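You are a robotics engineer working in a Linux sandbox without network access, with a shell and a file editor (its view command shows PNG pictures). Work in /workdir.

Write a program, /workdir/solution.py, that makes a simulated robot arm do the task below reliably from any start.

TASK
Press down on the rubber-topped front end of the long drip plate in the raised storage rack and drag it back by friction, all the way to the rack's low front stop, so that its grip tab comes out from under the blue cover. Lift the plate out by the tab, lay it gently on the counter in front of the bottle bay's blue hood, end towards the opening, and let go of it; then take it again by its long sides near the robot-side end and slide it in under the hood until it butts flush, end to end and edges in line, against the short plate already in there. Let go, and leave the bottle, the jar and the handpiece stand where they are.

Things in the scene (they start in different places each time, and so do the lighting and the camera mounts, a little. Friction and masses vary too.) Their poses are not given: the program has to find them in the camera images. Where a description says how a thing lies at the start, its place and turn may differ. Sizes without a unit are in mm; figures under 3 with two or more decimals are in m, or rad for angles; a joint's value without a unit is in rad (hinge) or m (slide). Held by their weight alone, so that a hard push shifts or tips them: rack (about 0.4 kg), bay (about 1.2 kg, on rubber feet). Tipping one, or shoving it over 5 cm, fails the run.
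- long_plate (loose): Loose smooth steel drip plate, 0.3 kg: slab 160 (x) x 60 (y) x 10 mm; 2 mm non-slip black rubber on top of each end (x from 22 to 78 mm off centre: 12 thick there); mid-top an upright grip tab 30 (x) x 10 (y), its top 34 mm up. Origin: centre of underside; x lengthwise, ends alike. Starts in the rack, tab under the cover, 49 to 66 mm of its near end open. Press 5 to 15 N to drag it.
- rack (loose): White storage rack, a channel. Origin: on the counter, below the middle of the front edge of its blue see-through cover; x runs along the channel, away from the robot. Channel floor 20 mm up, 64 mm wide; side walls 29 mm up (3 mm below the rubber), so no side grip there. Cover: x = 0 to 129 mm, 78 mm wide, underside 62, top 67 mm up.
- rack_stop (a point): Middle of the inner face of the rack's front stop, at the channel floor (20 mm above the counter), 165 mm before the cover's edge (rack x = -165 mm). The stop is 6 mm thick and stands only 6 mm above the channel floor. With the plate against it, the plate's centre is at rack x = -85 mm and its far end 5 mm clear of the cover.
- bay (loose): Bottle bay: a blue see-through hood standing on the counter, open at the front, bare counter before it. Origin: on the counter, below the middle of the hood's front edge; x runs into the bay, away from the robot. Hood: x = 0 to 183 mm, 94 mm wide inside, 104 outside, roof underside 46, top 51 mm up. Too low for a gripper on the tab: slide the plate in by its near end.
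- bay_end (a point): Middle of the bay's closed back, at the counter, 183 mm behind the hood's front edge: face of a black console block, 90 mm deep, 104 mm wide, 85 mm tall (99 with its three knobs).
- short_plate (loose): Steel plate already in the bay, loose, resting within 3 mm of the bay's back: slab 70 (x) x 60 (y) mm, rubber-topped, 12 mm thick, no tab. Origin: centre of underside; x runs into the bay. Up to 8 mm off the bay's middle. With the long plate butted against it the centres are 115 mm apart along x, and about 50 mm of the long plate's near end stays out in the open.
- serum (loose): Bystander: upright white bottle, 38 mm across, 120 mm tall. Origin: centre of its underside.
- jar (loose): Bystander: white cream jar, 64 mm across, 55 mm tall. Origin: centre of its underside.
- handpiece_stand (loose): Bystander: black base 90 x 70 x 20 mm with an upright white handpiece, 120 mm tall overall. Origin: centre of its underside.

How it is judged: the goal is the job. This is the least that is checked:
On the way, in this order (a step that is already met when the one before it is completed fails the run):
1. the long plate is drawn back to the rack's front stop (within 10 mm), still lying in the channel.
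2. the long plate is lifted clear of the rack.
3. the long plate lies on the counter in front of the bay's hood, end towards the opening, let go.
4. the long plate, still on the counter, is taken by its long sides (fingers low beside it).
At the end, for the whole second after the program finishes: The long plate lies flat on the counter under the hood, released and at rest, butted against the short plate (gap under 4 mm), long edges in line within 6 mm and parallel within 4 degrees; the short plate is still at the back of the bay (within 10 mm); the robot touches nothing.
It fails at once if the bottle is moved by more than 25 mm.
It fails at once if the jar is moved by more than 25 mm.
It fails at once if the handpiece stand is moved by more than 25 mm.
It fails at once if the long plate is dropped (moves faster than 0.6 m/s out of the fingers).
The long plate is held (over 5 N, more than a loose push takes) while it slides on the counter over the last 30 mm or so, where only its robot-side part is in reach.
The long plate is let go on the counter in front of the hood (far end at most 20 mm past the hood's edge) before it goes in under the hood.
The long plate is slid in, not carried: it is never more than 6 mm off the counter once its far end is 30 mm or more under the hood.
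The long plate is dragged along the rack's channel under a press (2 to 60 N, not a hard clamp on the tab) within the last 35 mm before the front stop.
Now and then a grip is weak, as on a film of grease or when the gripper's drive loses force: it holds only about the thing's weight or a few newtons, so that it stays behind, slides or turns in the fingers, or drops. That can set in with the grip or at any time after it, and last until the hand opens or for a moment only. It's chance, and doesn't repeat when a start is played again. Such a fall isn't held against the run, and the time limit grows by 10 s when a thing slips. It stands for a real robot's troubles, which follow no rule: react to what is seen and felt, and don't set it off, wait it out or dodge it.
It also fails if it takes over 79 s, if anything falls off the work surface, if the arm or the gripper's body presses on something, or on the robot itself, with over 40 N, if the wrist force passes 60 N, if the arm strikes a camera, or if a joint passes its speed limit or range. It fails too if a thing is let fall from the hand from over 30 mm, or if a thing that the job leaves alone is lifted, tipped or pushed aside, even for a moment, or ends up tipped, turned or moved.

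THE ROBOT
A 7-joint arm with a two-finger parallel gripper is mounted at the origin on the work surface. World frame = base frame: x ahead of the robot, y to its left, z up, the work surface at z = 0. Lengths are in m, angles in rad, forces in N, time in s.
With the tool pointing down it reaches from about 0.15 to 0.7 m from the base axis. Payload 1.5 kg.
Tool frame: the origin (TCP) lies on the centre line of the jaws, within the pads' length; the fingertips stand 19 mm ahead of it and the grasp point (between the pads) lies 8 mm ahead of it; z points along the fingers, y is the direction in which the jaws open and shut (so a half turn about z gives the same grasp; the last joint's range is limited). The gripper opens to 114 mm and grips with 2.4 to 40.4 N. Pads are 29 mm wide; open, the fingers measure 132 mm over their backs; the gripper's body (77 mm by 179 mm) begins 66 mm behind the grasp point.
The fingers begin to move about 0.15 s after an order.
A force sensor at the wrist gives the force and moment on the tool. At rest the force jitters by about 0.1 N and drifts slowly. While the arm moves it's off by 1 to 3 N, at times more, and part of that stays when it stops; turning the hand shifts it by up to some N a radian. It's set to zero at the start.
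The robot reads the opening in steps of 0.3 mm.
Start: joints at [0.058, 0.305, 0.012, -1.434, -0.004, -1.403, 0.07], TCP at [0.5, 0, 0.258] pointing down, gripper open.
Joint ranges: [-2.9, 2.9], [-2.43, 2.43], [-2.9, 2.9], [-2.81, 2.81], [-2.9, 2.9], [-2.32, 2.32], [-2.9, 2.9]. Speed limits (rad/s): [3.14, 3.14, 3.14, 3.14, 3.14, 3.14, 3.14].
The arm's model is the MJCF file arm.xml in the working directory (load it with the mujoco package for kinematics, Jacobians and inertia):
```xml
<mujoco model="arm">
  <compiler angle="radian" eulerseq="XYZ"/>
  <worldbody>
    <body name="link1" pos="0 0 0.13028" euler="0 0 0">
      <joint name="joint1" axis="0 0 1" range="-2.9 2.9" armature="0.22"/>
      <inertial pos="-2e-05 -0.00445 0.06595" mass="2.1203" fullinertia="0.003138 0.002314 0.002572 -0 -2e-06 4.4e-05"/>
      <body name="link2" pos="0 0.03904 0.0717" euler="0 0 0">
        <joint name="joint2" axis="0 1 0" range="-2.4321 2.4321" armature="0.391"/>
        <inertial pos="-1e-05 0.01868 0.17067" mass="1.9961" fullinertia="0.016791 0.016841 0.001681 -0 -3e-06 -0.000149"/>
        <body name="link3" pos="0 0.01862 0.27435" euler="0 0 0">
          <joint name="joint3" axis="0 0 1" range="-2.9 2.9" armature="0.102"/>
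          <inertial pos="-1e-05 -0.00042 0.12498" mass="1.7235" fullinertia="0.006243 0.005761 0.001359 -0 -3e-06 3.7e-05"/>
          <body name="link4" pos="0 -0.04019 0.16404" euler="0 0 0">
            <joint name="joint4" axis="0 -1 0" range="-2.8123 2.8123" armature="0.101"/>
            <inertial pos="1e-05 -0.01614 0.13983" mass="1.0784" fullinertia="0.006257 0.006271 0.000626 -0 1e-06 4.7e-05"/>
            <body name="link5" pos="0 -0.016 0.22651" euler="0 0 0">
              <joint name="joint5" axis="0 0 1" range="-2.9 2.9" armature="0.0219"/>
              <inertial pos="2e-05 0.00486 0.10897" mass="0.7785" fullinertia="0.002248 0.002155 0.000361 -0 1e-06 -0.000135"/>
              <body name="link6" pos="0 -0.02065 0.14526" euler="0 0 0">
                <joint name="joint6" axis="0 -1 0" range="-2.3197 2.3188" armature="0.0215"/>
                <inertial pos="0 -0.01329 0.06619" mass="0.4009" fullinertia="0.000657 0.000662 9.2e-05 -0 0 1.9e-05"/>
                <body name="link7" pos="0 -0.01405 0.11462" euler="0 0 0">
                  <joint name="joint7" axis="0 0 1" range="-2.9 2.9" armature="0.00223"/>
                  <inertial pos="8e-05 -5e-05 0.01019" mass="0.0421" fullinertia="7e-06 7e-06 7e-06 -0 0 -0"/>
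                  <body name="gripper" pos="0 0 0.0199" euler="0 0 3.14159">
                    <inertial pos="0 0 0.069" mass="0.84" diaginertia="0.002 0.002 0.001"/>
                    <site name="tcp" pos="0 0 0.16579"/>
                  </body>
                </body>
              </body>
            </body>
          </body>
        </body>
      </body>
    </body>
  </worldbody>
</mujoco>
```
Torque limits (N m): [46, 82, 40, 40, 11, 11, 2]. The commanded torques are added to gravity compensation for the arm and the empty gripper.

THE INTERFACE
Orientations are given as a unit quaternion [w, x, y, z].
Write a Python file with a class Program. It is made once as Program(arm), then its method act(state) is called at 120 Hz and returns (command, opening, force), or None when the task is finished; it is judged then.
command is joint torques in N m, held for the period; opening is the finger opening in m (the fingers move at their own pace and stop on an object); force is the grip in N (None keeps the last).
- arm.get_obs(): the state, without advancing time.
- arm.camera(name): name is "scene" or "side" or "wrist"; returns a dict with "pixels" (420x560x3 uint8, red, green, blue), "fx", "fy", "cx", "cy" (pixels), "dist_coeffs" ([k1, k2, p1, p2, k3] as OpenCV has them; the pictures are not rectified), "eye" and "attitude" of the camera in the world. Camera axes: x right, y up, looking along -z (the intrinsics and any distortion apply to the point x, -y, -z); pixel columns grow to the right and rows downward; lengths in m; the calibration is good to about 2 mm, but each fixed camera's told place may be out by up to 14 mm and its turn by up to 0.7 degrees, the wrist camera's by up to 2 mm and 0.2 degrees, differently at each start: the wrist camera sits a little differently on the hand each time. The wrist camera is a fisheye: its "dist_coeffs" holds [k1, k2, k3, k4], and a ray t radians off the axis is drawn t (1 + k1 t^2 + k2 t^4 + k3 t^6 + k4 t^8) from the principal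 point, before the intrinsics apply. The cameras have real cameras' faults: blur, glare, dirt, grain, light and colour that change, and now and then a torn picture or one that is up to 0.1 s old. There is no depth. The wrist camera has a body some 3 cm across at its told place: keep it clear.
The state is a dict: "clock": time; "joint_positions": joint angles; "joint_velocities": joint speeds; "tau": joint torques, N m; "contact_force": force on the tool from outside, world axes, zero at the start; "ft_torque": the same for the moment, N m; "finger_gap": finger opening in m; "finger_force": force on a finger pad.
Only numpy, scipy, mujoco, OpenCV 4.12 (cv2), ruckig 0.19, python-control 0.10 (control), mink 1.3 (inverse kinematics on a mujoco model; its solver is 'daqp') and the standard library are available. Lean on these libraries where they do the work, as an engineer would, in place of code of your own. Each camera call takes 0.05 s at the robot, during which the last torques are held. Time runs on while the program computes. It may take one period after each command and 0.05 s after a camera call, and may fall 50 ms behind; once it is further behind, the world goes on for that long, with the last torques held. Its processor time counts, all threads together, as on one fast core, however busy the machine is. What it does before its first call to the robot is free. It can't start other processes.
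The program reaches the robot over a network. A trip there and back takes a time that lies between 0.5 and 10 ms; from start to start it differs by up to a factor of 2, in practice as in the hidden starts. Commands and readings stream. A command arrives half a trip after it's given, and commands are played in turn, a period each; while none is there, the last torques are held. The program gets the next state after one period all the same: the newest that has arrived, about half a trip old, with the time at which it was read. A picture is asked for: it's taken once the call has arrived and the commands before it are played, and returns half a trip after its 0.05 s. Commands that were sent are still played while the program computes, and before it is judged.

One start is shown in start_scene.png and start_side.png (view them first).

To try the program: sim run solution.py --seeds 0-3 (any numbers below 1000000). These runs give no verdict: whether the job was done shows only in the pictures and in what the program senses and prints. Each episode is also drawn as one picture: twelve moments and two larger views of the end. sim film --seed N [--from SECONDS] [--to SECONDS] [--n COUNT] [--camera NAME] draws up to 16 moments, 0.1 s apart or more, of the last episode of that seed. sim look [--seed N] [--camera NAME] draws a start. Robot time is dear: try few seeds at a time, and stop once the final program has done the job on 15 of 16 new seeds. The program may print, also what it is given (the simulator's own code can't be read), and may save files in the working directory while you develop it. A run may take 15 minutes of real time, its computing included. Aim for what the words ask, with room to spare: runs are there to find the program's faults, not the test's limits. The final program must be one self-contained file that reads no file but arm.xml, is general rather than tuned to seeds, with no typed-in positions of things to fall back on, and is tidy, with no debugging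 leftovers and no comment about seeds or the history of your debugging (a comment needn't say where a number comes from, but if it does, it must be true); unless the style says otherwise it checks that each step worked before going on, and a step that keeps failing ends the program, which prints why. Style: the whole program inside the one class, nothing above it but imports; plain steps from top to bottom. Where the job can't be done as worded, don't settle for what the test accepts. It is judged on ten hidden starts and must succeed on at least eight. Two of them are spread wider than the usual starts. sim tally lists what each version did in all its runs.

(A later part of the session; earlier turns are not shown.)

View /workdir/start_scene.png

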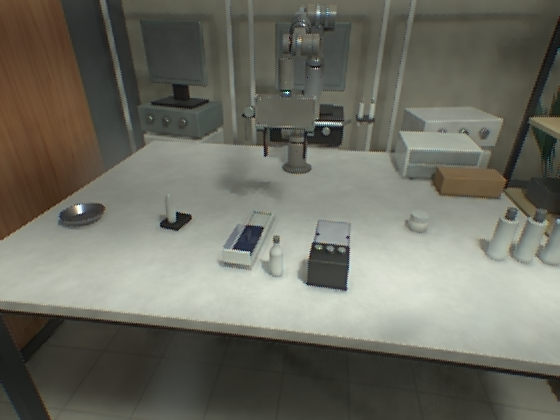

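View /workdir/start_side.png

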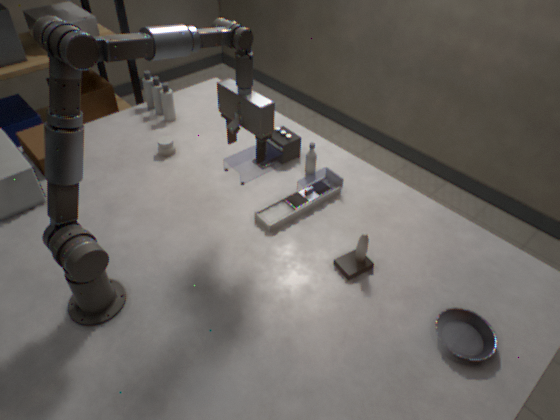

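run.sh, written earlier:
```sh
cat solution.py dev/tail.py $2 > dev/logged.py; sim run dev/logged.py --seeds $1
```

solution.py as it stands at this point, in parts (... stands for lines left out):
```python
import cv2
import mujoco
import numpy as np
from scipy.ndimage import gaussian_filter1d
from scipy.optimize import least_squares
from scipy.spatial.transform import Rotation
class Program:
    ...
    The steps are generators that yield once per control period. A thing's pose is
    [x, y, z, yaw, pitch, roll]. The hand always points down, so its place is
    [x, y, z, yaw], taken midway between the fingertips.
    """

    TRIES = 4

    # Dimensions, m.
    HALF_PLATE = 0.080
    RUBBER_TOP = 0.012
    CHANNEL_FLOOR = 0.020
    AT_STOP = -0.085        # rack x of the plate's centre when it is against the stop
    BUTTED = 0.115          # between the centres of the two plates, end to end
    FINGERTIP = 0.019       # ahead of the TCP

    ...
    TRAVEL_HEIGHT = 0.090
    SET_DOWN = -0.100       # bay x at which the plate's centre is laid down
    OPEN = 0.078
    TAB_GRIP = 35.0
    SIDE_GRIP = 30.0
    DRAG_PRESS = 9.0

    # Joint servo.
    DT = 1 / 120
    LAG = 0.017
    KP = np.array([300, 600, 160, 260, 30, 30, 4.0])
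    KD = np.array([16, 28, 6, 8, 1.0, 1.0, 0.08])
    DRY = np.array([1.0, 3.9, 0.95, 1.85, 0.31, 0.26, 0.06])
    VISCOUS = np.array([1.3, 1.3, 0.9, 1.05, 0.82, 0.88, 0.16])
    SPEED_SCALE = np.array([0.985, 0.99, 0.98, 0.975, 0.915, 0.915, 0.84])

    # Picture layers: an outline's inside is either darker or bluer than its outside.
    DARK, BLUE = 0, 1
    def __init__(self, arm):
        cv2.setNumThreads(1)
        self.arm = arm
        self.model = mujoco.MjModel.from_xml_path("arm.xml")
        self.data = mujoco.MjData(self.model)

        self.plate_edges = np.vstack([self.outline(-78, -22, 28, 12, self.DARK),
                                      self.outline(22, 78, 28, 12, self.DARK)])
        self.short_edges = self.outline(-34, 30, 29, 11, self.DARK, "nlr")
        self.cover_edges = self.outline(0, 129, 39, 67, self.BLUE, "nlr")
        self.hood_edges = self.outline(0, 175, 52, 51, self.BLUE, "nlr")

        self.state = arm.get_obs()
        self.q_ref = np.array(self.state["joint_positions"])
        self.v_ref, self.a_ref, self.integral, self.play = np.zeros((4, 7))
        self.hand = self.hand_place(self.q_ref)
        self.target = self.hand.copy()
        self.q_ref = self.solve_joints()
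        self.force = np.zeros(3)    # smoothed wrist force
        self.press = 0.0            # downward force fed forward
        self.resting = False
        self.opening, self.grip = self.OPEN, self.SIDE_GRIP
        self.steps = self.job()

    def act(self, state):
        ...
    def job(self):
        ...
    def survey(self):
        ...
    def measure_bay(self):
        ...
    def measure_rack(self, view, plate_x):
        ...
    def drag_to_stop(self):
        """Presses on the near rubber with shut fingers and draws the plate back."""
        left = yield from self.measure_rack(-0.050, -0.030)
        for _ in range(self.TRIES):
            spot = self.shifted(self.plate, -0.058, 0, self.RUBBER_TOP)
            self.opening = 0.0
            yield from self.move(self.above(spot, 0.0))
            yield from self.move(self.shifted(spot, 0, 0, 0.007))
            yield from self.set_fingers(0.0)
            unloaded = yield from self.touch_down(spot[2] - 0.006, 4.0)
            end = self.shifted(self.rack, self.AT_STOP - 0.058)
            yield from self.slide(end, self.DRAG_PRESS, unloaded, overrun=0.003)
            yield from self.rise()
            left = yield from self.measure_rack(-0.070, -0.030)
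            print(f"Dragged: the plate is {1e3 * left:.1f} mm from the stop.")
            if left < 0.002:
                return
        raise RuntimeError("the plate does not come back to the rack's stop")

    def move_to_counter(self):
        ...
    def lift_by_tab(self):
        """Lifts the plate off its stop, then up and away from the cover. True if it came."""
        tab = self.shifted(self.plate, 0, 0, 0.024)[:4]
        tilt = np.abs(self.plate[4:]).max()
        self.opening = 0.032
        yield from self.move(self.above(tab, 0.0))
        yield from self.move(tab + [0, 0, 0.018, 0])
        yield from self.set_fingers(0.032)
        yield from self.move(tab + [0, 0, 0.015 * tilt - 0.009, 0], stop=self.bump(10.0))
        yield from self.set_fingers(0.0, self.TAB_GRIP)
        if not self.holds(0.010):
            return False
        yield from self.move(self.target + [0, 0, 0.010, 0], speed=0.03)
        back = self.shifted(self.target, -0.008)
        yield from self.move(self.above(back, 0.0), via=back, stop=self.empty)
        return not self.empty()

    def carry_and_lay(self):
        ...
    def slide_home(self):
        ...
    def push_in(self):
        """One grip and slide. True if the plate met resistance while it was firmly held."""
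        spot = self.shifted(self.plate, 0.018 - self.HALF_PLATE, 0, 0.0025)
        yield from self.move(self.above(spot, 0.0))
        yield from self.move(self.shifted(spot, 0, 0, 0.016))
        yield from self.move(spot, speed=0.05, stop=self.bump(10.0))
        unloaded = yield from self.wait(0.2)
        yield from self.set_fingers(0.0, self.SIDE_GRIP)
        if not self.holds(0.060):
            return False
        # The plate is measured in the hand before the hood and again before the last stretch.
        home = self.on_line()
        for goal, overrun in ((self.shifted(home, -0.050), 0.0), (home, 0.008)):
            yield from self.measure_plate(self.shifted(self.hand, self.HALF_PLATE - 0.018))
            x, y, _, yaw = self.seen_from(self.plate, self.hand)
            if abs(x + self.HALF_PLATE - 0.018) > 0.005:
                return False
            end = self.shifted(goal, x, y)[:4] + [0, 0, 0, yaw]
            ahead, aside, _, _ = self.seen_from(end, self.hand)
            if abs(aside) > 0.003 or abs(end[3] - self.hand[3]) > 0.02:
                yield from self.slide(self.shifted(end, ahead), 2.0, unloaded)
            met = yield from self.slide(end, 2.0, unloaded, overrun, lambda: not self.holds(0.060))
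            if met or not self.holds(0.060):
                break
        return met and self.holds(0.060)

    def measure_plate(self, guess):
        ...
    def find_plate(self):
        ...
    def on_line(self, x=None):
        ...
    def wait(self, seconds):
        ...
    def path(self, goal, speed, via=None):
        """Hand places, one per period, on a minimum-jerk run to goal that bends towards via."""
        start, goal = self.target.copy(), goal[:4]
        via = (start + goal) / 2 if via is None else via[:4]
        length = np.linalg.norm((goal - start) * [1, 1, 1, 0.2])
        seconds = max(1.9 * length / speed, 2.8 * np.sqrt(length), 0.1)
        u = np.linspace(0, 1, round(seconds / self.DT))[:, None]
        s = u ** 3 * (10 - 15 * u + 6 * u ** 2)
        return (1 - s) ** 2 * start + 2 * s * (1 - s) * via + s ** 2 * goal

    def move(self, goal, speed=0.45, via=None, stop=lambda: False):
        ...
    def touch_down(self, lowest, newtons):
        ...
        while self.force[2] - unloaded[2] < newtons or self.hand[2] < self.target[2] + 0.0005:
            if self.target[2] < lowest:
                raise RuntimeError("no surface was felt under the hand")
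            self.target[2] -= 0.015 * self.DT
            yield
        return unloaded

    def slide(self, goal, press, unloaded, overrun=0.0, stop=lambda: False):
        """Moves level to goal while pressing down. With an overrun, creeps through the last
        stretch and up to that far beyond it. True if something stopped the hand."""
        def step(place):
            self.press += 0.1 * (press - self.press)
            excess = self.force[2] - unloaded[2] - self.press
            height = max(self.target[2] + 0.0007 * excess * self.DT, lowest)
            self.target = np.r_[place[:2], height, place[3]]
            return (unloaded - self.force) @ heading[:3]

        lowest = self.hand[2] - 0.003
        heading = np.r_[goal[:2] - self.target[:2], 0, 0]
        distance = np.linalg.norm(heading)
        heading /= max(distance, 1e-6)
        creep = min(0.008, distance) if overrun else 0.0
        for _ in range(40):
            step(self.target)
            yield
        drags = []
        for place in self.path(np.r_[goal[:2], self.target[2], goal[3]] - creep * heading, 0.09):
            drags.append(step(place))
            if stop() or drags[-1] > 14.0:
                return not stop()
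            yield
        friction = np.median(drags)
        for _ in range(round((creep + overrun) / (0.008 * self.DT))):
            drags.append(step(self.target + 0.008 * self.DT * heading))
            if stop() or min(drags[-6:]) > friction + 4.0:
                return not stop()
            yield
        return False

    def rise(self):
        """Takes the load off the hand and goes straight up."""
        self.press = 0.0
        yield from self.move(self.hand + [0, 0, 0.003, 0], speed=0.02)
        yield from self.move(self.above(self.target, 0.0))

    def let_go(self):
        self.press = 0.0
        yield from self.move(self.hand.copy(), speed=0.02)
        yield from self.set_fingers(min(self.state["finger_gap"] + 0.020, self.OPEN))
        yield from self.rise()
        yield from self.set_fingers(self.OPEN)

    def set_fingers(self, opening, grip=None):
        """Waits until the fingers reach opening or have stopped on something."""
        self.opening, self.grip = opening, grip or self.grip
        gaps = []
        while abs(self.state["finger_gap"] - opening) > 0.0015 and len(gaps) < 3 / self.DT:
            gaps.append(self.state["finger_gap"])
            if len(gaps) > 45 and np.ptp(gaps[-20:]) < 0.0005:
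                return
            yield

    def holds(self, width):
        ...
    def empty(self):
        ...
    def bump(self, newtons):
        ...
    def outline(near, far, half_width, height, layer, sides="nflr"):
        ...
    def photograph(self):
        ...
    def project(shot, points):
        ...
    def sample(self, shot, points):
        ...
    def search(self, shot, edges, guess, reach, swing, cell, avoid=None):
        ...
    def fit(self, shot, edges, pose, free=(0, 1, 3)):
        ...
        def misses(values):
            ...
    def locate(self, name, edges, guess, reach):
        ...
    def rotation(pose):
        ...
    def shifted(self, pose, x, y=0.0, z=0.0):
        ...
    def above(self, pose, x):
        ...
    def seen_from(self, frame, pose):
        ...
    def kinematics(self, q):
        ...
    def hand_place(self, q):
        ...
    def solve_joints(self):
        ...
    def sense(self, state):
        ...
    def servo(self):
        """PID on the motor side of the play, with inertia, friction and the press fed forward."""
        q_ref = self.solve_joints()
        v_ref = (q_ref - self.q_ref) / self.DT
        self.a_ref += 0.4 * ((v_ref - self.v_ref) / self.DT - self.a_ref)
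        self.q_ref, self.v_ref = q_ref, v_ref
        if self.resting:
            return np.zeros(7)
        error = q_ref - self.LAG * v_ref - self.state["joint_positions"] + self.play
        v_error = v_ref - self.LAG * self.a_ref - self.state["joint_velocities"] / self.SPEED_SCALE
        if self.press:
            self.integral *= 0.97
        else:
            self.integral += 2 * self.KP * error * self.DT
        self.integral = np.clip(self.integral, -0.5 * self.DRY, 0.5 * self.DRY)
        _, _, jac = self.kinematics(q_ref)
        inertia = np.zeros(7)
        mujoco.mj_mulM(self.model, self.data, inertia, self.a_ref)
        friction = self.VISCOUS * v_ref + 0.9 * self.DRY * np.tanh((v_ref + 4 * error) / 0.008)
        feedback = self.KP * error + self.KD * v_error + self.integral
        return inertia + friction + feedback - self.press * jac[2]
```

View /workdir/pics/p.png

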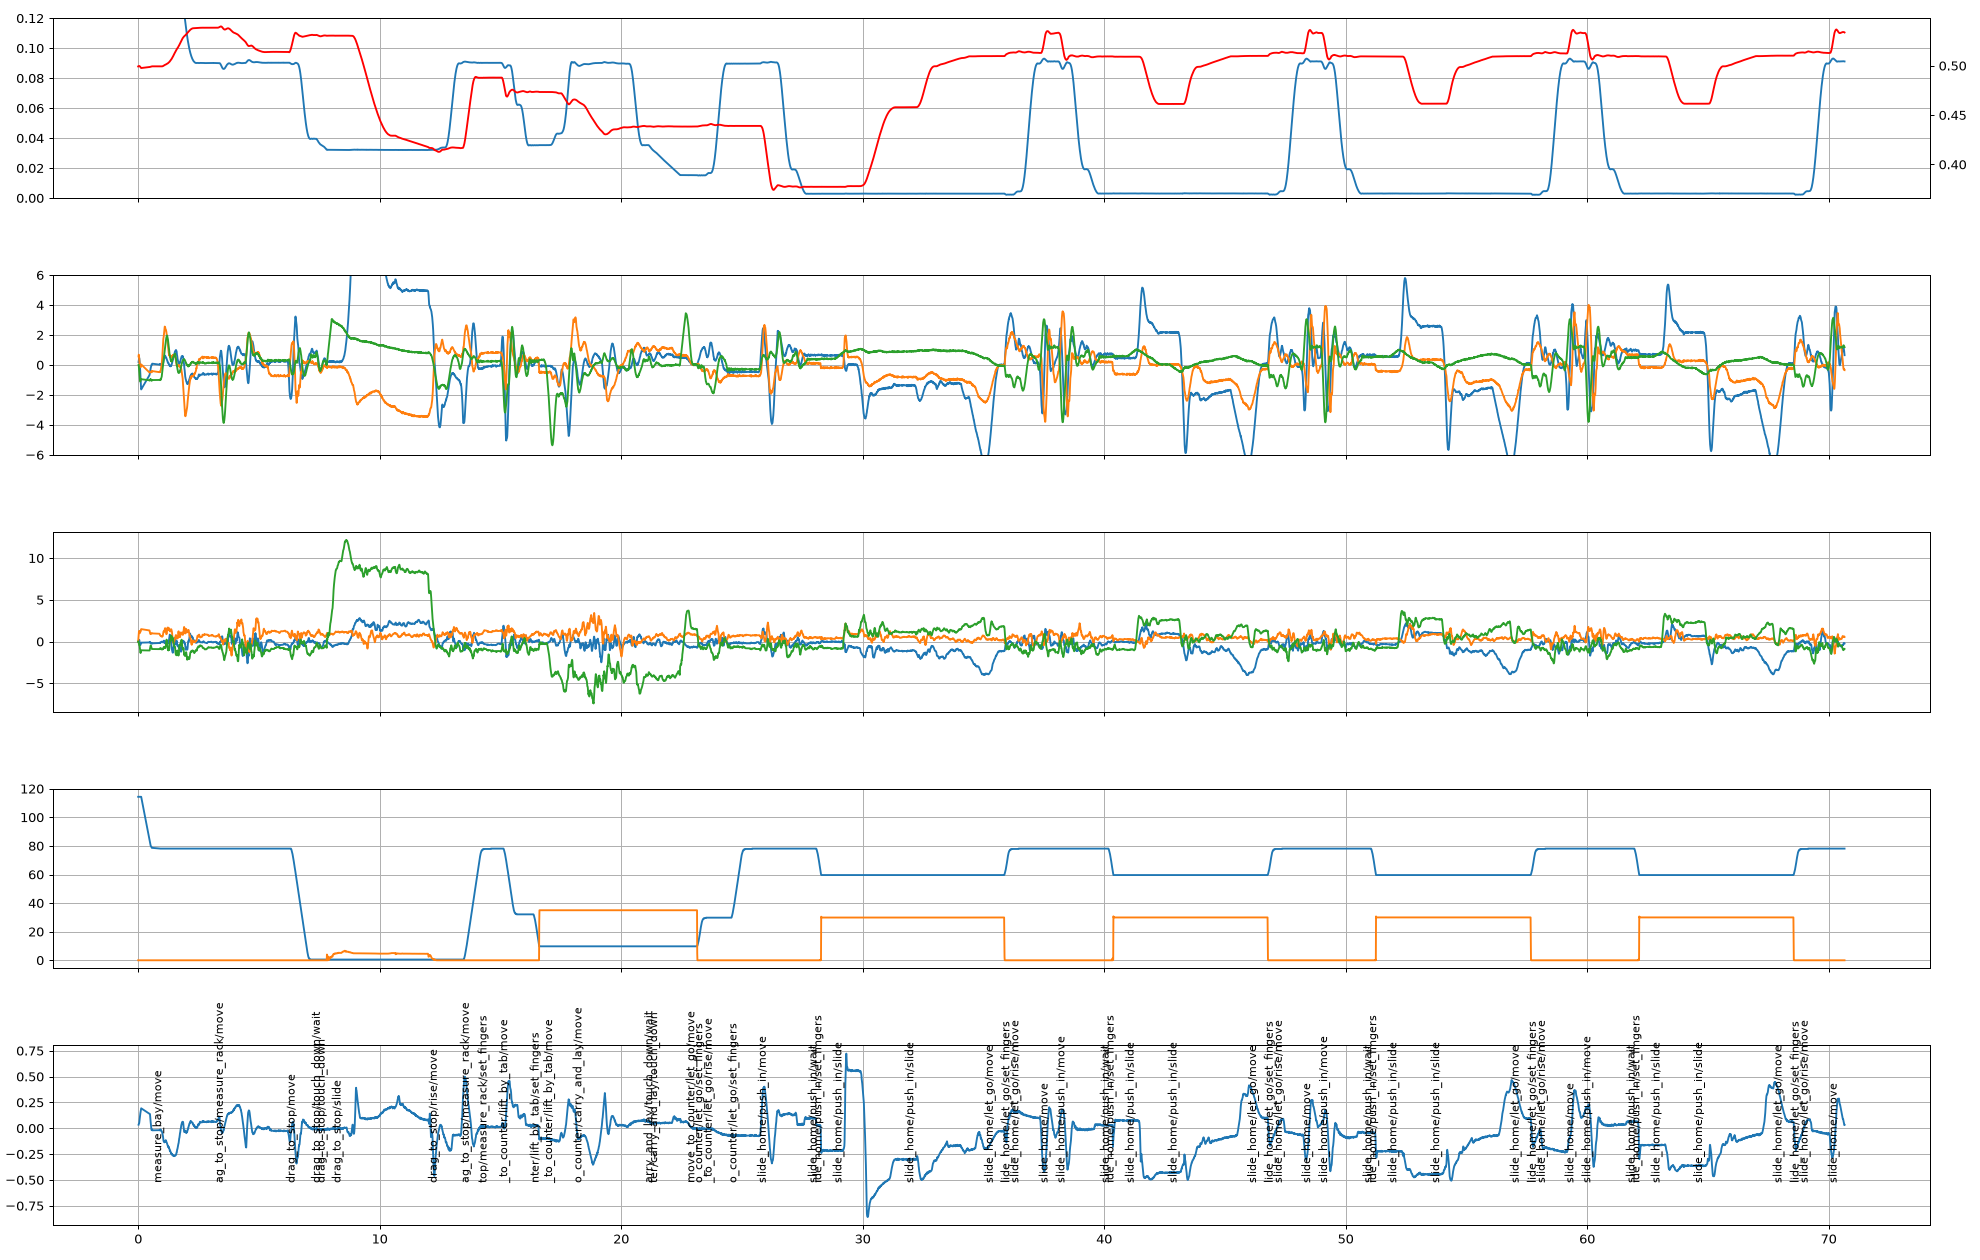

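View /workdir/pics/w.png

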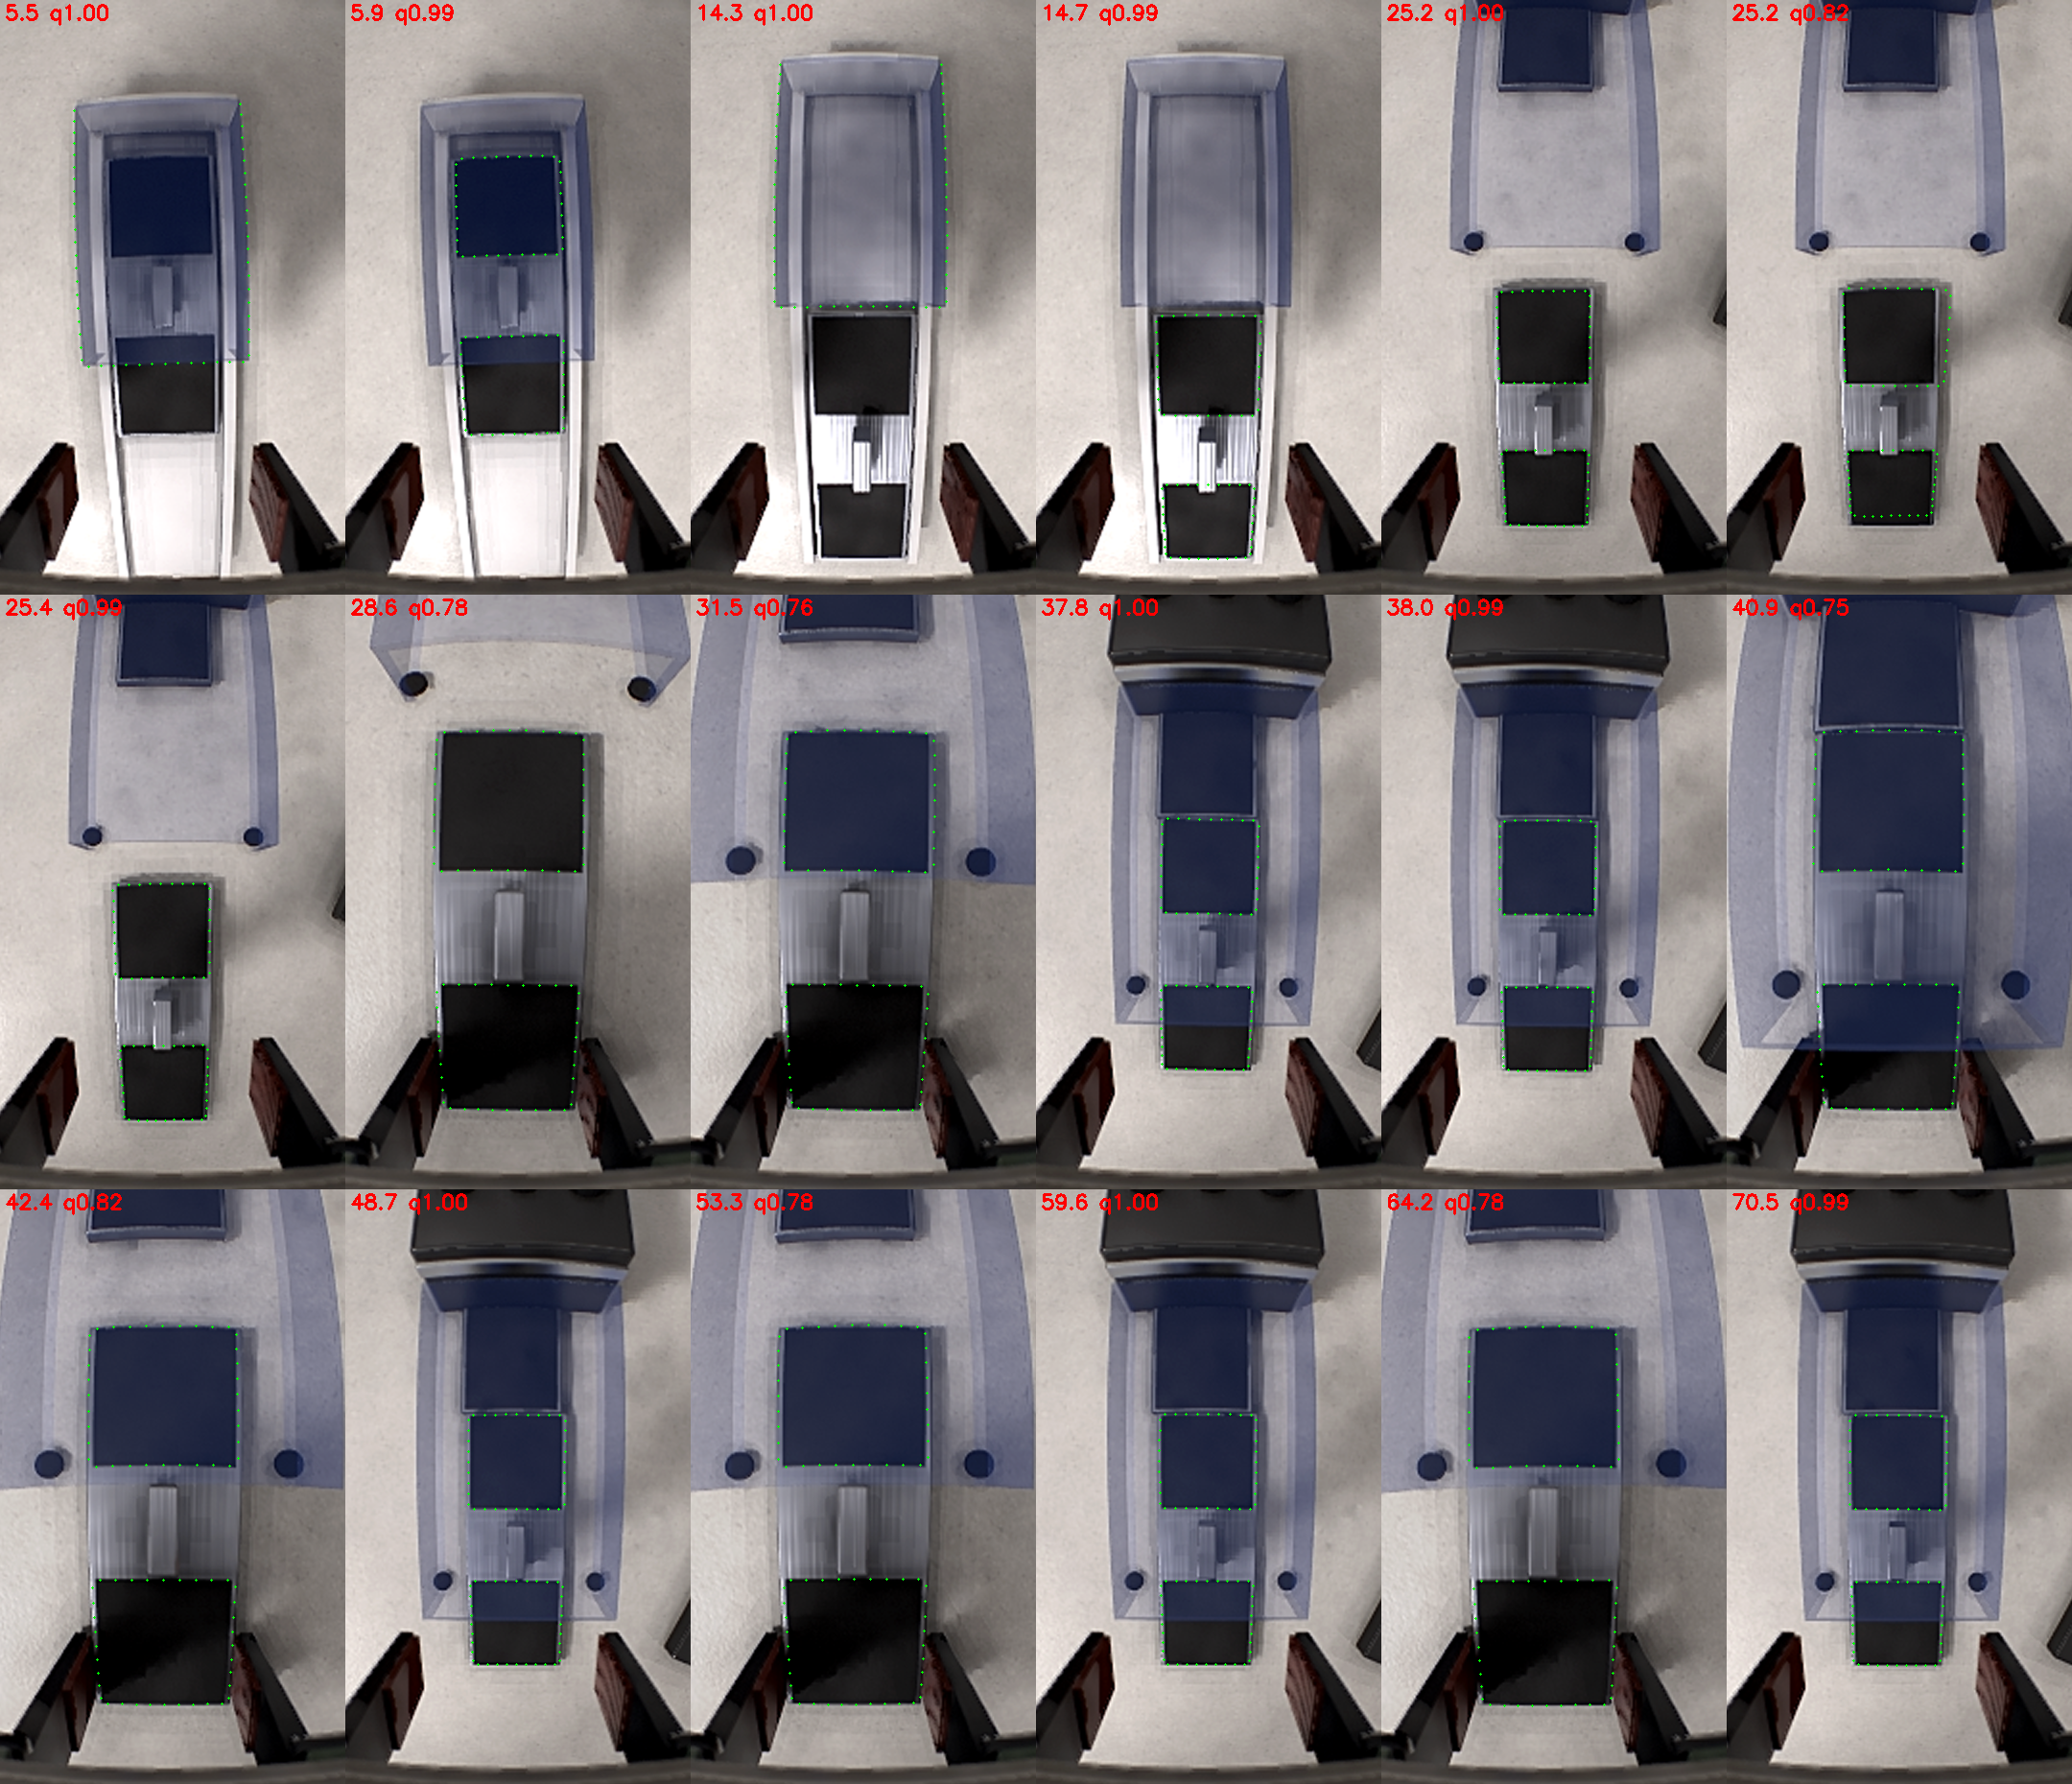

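```bash
cd /workdir; cat > dev/ed.py <<'EOF'
def edit(pairs=(),blocks=()):
    s=open('/workdir/solution.py').read()
    for a,b in pairs:
        assert s.count(a)==1,(s.count(a),a); s=s.replace(a,b)
    for a,z,b in blocks:
        i=s.index(a); j=s.index(z,i); s=s[:i]+b+s[j:]
    open('/workdir/solution.py','w').write(s)
EOF
PYTHONPATH=dev python - <<'EOF'
from ed import edit
edit([("        self.press = 0.0            # downward force fed forward\n","        self.push = np.zeros(3)     # force the hand is to exert\n        self.sliding = False\n"),
("2.8 * np.sqrt(length), 0.1)","0.25 + 2.8 * np.sqrt(length))"),
("        if self.press:\n","        if self.sliding:\n"),
("feedback - self.press * jac[2]","feedback + self.push @ jac[:3]"),
("friction and the press fed","friction and the push fed"),
("260, 30, 30,","260, 35, 35,"),
("""            return False
        yield from self.move(self.target + [0, 0, 0.010, 0], speed=0.03)""","""            return False
        self.push[2] = self.PLATE_WEIGHT
        yield from self.move(self.target + [0, 0, 0.011, 0], speed=0.03)"""),
("self.move(self.above(back, 0.0), via=back,","self.move(self.above(back, 0.0), speed=0.09, via=back,"),
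("    # Dimensions, m.\n","    # Given figures, m and N.\n    PLATE_WEIGHT = 2.9\n"),
("(home, 0.008)","(home, 0.006)"),
],[("    def slide(self","    def set_fingers",'''    def slide(self, goal, press, unloaded, overrun=0.0, stop=lambda: False):
        """Moves level to goal while pressing down. With an overrun, creeps through the last
        stretch and up to that far beyond it. True if something stopped the hand."""
        def step(place):
            behind = (self.target - self.hand - (place - self.target))[:2]
            self.push[:2] = np.clip(self.push[:2] + 1200 * behind * self.DT, -15, 15)
            excess = self.force[2] - unloaded[2] - press
            self.push[2] = np.clip(self.push[2] + 2 * excess * self.DT, -press - 4, -press + 4)
            self.target = np.r_[place[:2], self.target[2], place[3]]
            return (unloaded - self.force) @ heading[:3]

        if not self.sliding:
            self.sliding, self.target, self.push[2] = True, self.hand.copy(), -press
            yield from self.wait(0.25)
        goal = np.r_[goal[:2], self.target[2], goal[3]]
        heading = (goal - self.target) * [1, 1, 0, 0]
        distance = np.linalg.norm(heading)
        heading /= max(distance, 1e-6)
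        creep = min(0.006, distance) if overrun else 0.0
        drags = []
        for place in self.path(goal - creep * heading, 0.09):
            drags.append(step(place))
            if stop() or drags[-1] > 6.0 + 0.7 * press:
                return not stop()
            yield
        friction = np.median(drags)
        while overrun and (self.hand - goal) @ heading < overrun:
            drags.append(step(self.target + 0.007 * self.DT * heading))
            stalled = (self.target - self.hand) @ heading > 0.008
            if stop() or stalled or min(drags[-6:]) > friction + 3.0:
                return not stop()
            yield
        return False

    def relax(self):
        """Takes the load off the hand where it is."""
        self.push = np.zeros(3)
        yield from self.move(self.hand.copy())
        self.sliding = False

    def let_go(self):
        yield from self.relax()
        yield from self.set_fingers(min(self.state["finger_gap"] + 0.020, self.OPEN))
        self.opening = self.OPEN
        yield from self.move(self.above(self.target, 0.0), speed=0.14)
        yield from self.set_fingers(self.OPEN)

''')])
edit([("            yield from self.rise()\n","            yield from self.relax()\n            yield from self.move(self.above(self.target, 0.0), speed=0.1)\n"),
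("            return np.zeros(7)\n","            return self.push @ jac[:3]\n"),
("        _, _, jac = self.kinematics(q_ref)\n",""),
("        if self.resting:\n","        _, _, jac = self.kinematics(q_ref)\n        if self.resting:\n")])
EOF
sh dev/run.sh 11-15; python dev/show.py
```

View /workdir/pics/p.png

```text
seed 11: ran (39.95 s, 0.75 s of it while the program computed)
  peaks (forces smoothed over 0.04 s; joint_speed as a share of its limit): {'wrist_N': 12.32, 'joint_speed': 0.37}
  printed:
    data/r_188469731.pkl
    survey [ 0.506  0.263 -0.171] 0.61
    survey [ 0.466 -0.221 -0.114] 0.37
    survey [ 0.507  0.262 -0.171] 0.61
    survey [ 0.463 -0.222 -0.114] 0.37
    Dragged: the plate is 0.5 mm from the stop.
    Slid in: -1.4 mm to go, -1.1 mm and -0.3 deg off line, contact felt: True.
seed 12: ran (40.21 s, 1.21 s of it while the program computed)
  peaks (forces smoothed over 0.04 s; joint_speed as a share of its limit): {'wrist_N': 11.62, 'joint_speed': 0.23}
  printed:
    data/r_188469717.pkl
    survey [ 0.634 -0.117 -0.171] 0.66
    survey [ 0.562  0.139 -0.086] 0.38
    survey [ 0.635 -0.118 -0.171] 0.67
    survey [ 0.563  0.162 -0.171] 0.38
    survey [ 0.635 -0.118 -0.171] 0.66
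    survey [ 0.563  0.138 -0.086] 0.39
    survey [ 0.635 -0.118 -0.171] 0.66
    survey [ 0.563  0.138 -0.086] 0.38
    Dragged: the plate is -0.3 mm from the stop.
    Slid in: -0.5 mm to go, -0.5 mm and -0.3 deg off line, contact felt: True.
seed 13: ran (38.4 s, 0.76 s of it while the program computed)
  peaks (forces smoothed over 0.04 s; joint_speed as a share of its limit): {'wrist_N': 19.23, 'joint_speed': 0.2}
  printed:
    data/r_188469709.pkl
    survey [ 0.594 -0.089 -0.114] 0.58
    survey [ 0.622  0.079 -0.171] 0.4
    survey [ 0.595 -0.09  -0.114] 0.59
    survey [ 0.623  0.078 -0.171] 0.42
    Dragged: the plate is -0.1 mm from the stop.
    Slid in: -0.5 mm to go, 0.6 mm and 0.1 deg off line, contact felt: True.
seed 14: ran (70.32 s, 0.92 s of it while the program computed)
  peaks (forces smoothed over 0.04 s; joint_speed as a share of its limit): {'wrist_N': 13.87, 'joint_speed': 0.21}
  printed:
    data/r_188469693.pkl
    survey [ 0.566 -0.105  0.171] 0.6
    survey [0.534 0.079 0.086] 0.41
    survey [ 0.563 -0.106  0.171] 0.6
    survey [0.535 0.082 0.086] 0.42
    Dragged: the plate is -0.0 mm from the stop.
    Slid in: -6.0 mm to go, 0.4 mm and 0.1 deg off line, contact felt: False.
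    Slid in: -5.8 mm to go, 0.1 mm and 0.2 deg off line, contact felt: False.
    Slid in: -5.9 mm to go, -0.3 mm and -0.0 deg off line, contact felt: False.
    Slid in: -5.9 mm to go, 0.5 mm and 0.5 deg off line, contact felt: False.
    Giving up: the plate does not butt flush against the short plate.
seed 15: stopped at 79.00 s: out of time (79.0 s, 0.56 s of it while the program computed)
  peaks (forces smoothed over 0.04 s; joint_speed as a share of its limit): {'wrist_N': 20.14, 'joint_speed': 0.3}
  printed:
    data/r_188502115.pkl
    survey [ 0.654  0.087 -0.171] 0.52
    survey [ 0.566 -0.273  0.   ] 0.3
    survey [ 0.651  0.086 -0.171] 0.51
    survey [ 0.563 -0.274  0.   ] 0.31
    Dragged: the plate is 5.4 mm from the stop.
    Dragged: the plate is -0.5 mm from the stop.
    Slid in: -5.7 mm to go, -0.3 mm and 0.1 deg off line, contact felt: False.
    Slid in: -5.2 mm to go, 0.5 mm and 1.0 deg off line, contact felt: False.
    Slid in: -5.0 mm to go, 0.5 mm and 0.9 deg off line, contact felt: False.
seed 11 drawn, picture: /workdir/pics/film_10_11.png
seed 12 drawn, picture: /workdir/pics/film_10_12.png
seed 13 drawn, picture: /workdir/pics/film_10_13.png
seed 14 drawn, picture: /workdir/pics/film_10_14.png
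seed 15 drawn, picture: /workdir/pics/film_10_15.png
5 run
2 2.4 75 [0.5348 0.0822 0.     0.0868 0.     0.    ] 1.0
3 2.6 75 [0.5347 0.0822 0.     0.0862 0.     0.    ] 1.0
4 2.8 29 [0.6737 0.0945 0.     0.0658 0.     0.    ] 0.79
5 3.0 29 [0.6736 0.0944 0.     0.0711 0.     0.    ] 0.86
6 4.7 55 [ 0.5641 -0.106   0.      0.1448  0.      0.    ] 1.0
7 4.8 55 [ 0.5641 -0.106   0.      0.145   0.      0.    ] 1.0
8 5.0 72 [ 0.5879 -0.1027  0.02    0.1537  0.      0.    ] 0.96
9 5.2 72 [ 0.5878 -0.1024  0.02    0.1489  0.      0.    ] 0.92
10 13.9 55 [ 0.5589 -0.1068  0.      0.1456  0.      0.    ] 1.0
11 14.1 55 [ 0.5588 -0.1068  0.      0.1459  0.      0.    ] 1.0
12 14.3 72 [ 0.4745 -0.1173  0.02    0.144   0.      0.    ] 0.97
13 14.5 72 [ 0.4745 -0.1176  0.02    0.1413  0.      0.    ] 0.94
14 24.8 72 [ 0.4335  0.0744 -0.0041  0.0816  0.043   0.0132] 1.0
14 24.8 72 [ 0.4337  0.0746 -0.0031  0.0814  0.0357  0.0135] 0.94
14 24.8 72 [ 0.442   0.0739  0.0222  0.0603 -0.0782  0.2012] 0.76
15 25.0 72 [0.4348 0.0744 0.     0.0838 0.     0.    ] 1.0
16 25.2 72 [0.4348 0.0743 0.     0.0862 0.     0.    ] 1.0
17 28.6 72 [0.4351 0.0735 0.     0.0806 0.     0.    ] 0.88
18 28.8 72 [0.4351 0.0734 0.     0.0817 0.     0.    ] 0.85
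19 30.8 72 [0.5092 0.0806 0.     0.0842 0.     0.    ] 0.86
20 31.0 72 [0.5091 0.0805 0.     0.0853 0.     0.    ] 0.85
21 36.4 72 [0.565  0.0856 0.     0.0877 0.     0.    ] 1.0
22 36.5 72 [0.565  0.0852 0.     0.0874 0.     0.    ] 0.99
23 39.7 72 [0.565  0.0864 0.     0.0842 0.     0.    ] 0.89
24 39.9 72 [0.5651 0.0854 0.     0.0818 0.     0.    ] 0.86
25 41.5 72 [0.5097 0.0793 0.     0.0833 0.     0.    ] 0.88
26 41.7 72 [0.5096 0.0803 0.     0.0855 0.     0.    ] 0.93
27 47.1 72 [0.5649 0.085  0.     0.0913 0.     0.    ] 1.0
28 47.2 72 [0.5648 0.0851 0.     0.0899 0.     0.    ] 1.0
29 50.4 72 [0.5649 0.0848 0.     0.085  0.     0.    ] 0.86
30 50.6 72 [0.5648 0.0858 0.     0.0879 0.     0.    ] 0.92
31 52.2 72 [0.5097 0.0792 0.     0.0837 0.     0.    ] 0.86
32 52.4 72 [0.5096 0.08   0.     0.0914 0.     0.    ] 0.86
33 57.8 72 [0.565  0.0846 0.     0.087  0.     0.    ] 1.0
34 57.9 72 [0.5649 0.0848 0.     0.0844 0.     0.    ] 1.0
35 61.1 72 [0.5651 0.0845 0.     0.0873 0.     0.    ] 0.83
36 61.3 72 [0.5651 0.0845 0.     0.0876 0.     0.    ] 0.86
37 62.9 72 [0.5096 0.0798 0.     0.0808 0.     0.    ] 0.86
38 63.1 72 [0.5096 0.0798 0.     0.0826 0.     0.    ] 0.85
39 68.4 72 [0.565  0.0854 0.     0.0956 0.     0.    ] 1.0
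40 68.6 72 [0.5649 0.0856 0.     0.0938 0.     0.    ] 1.0
```

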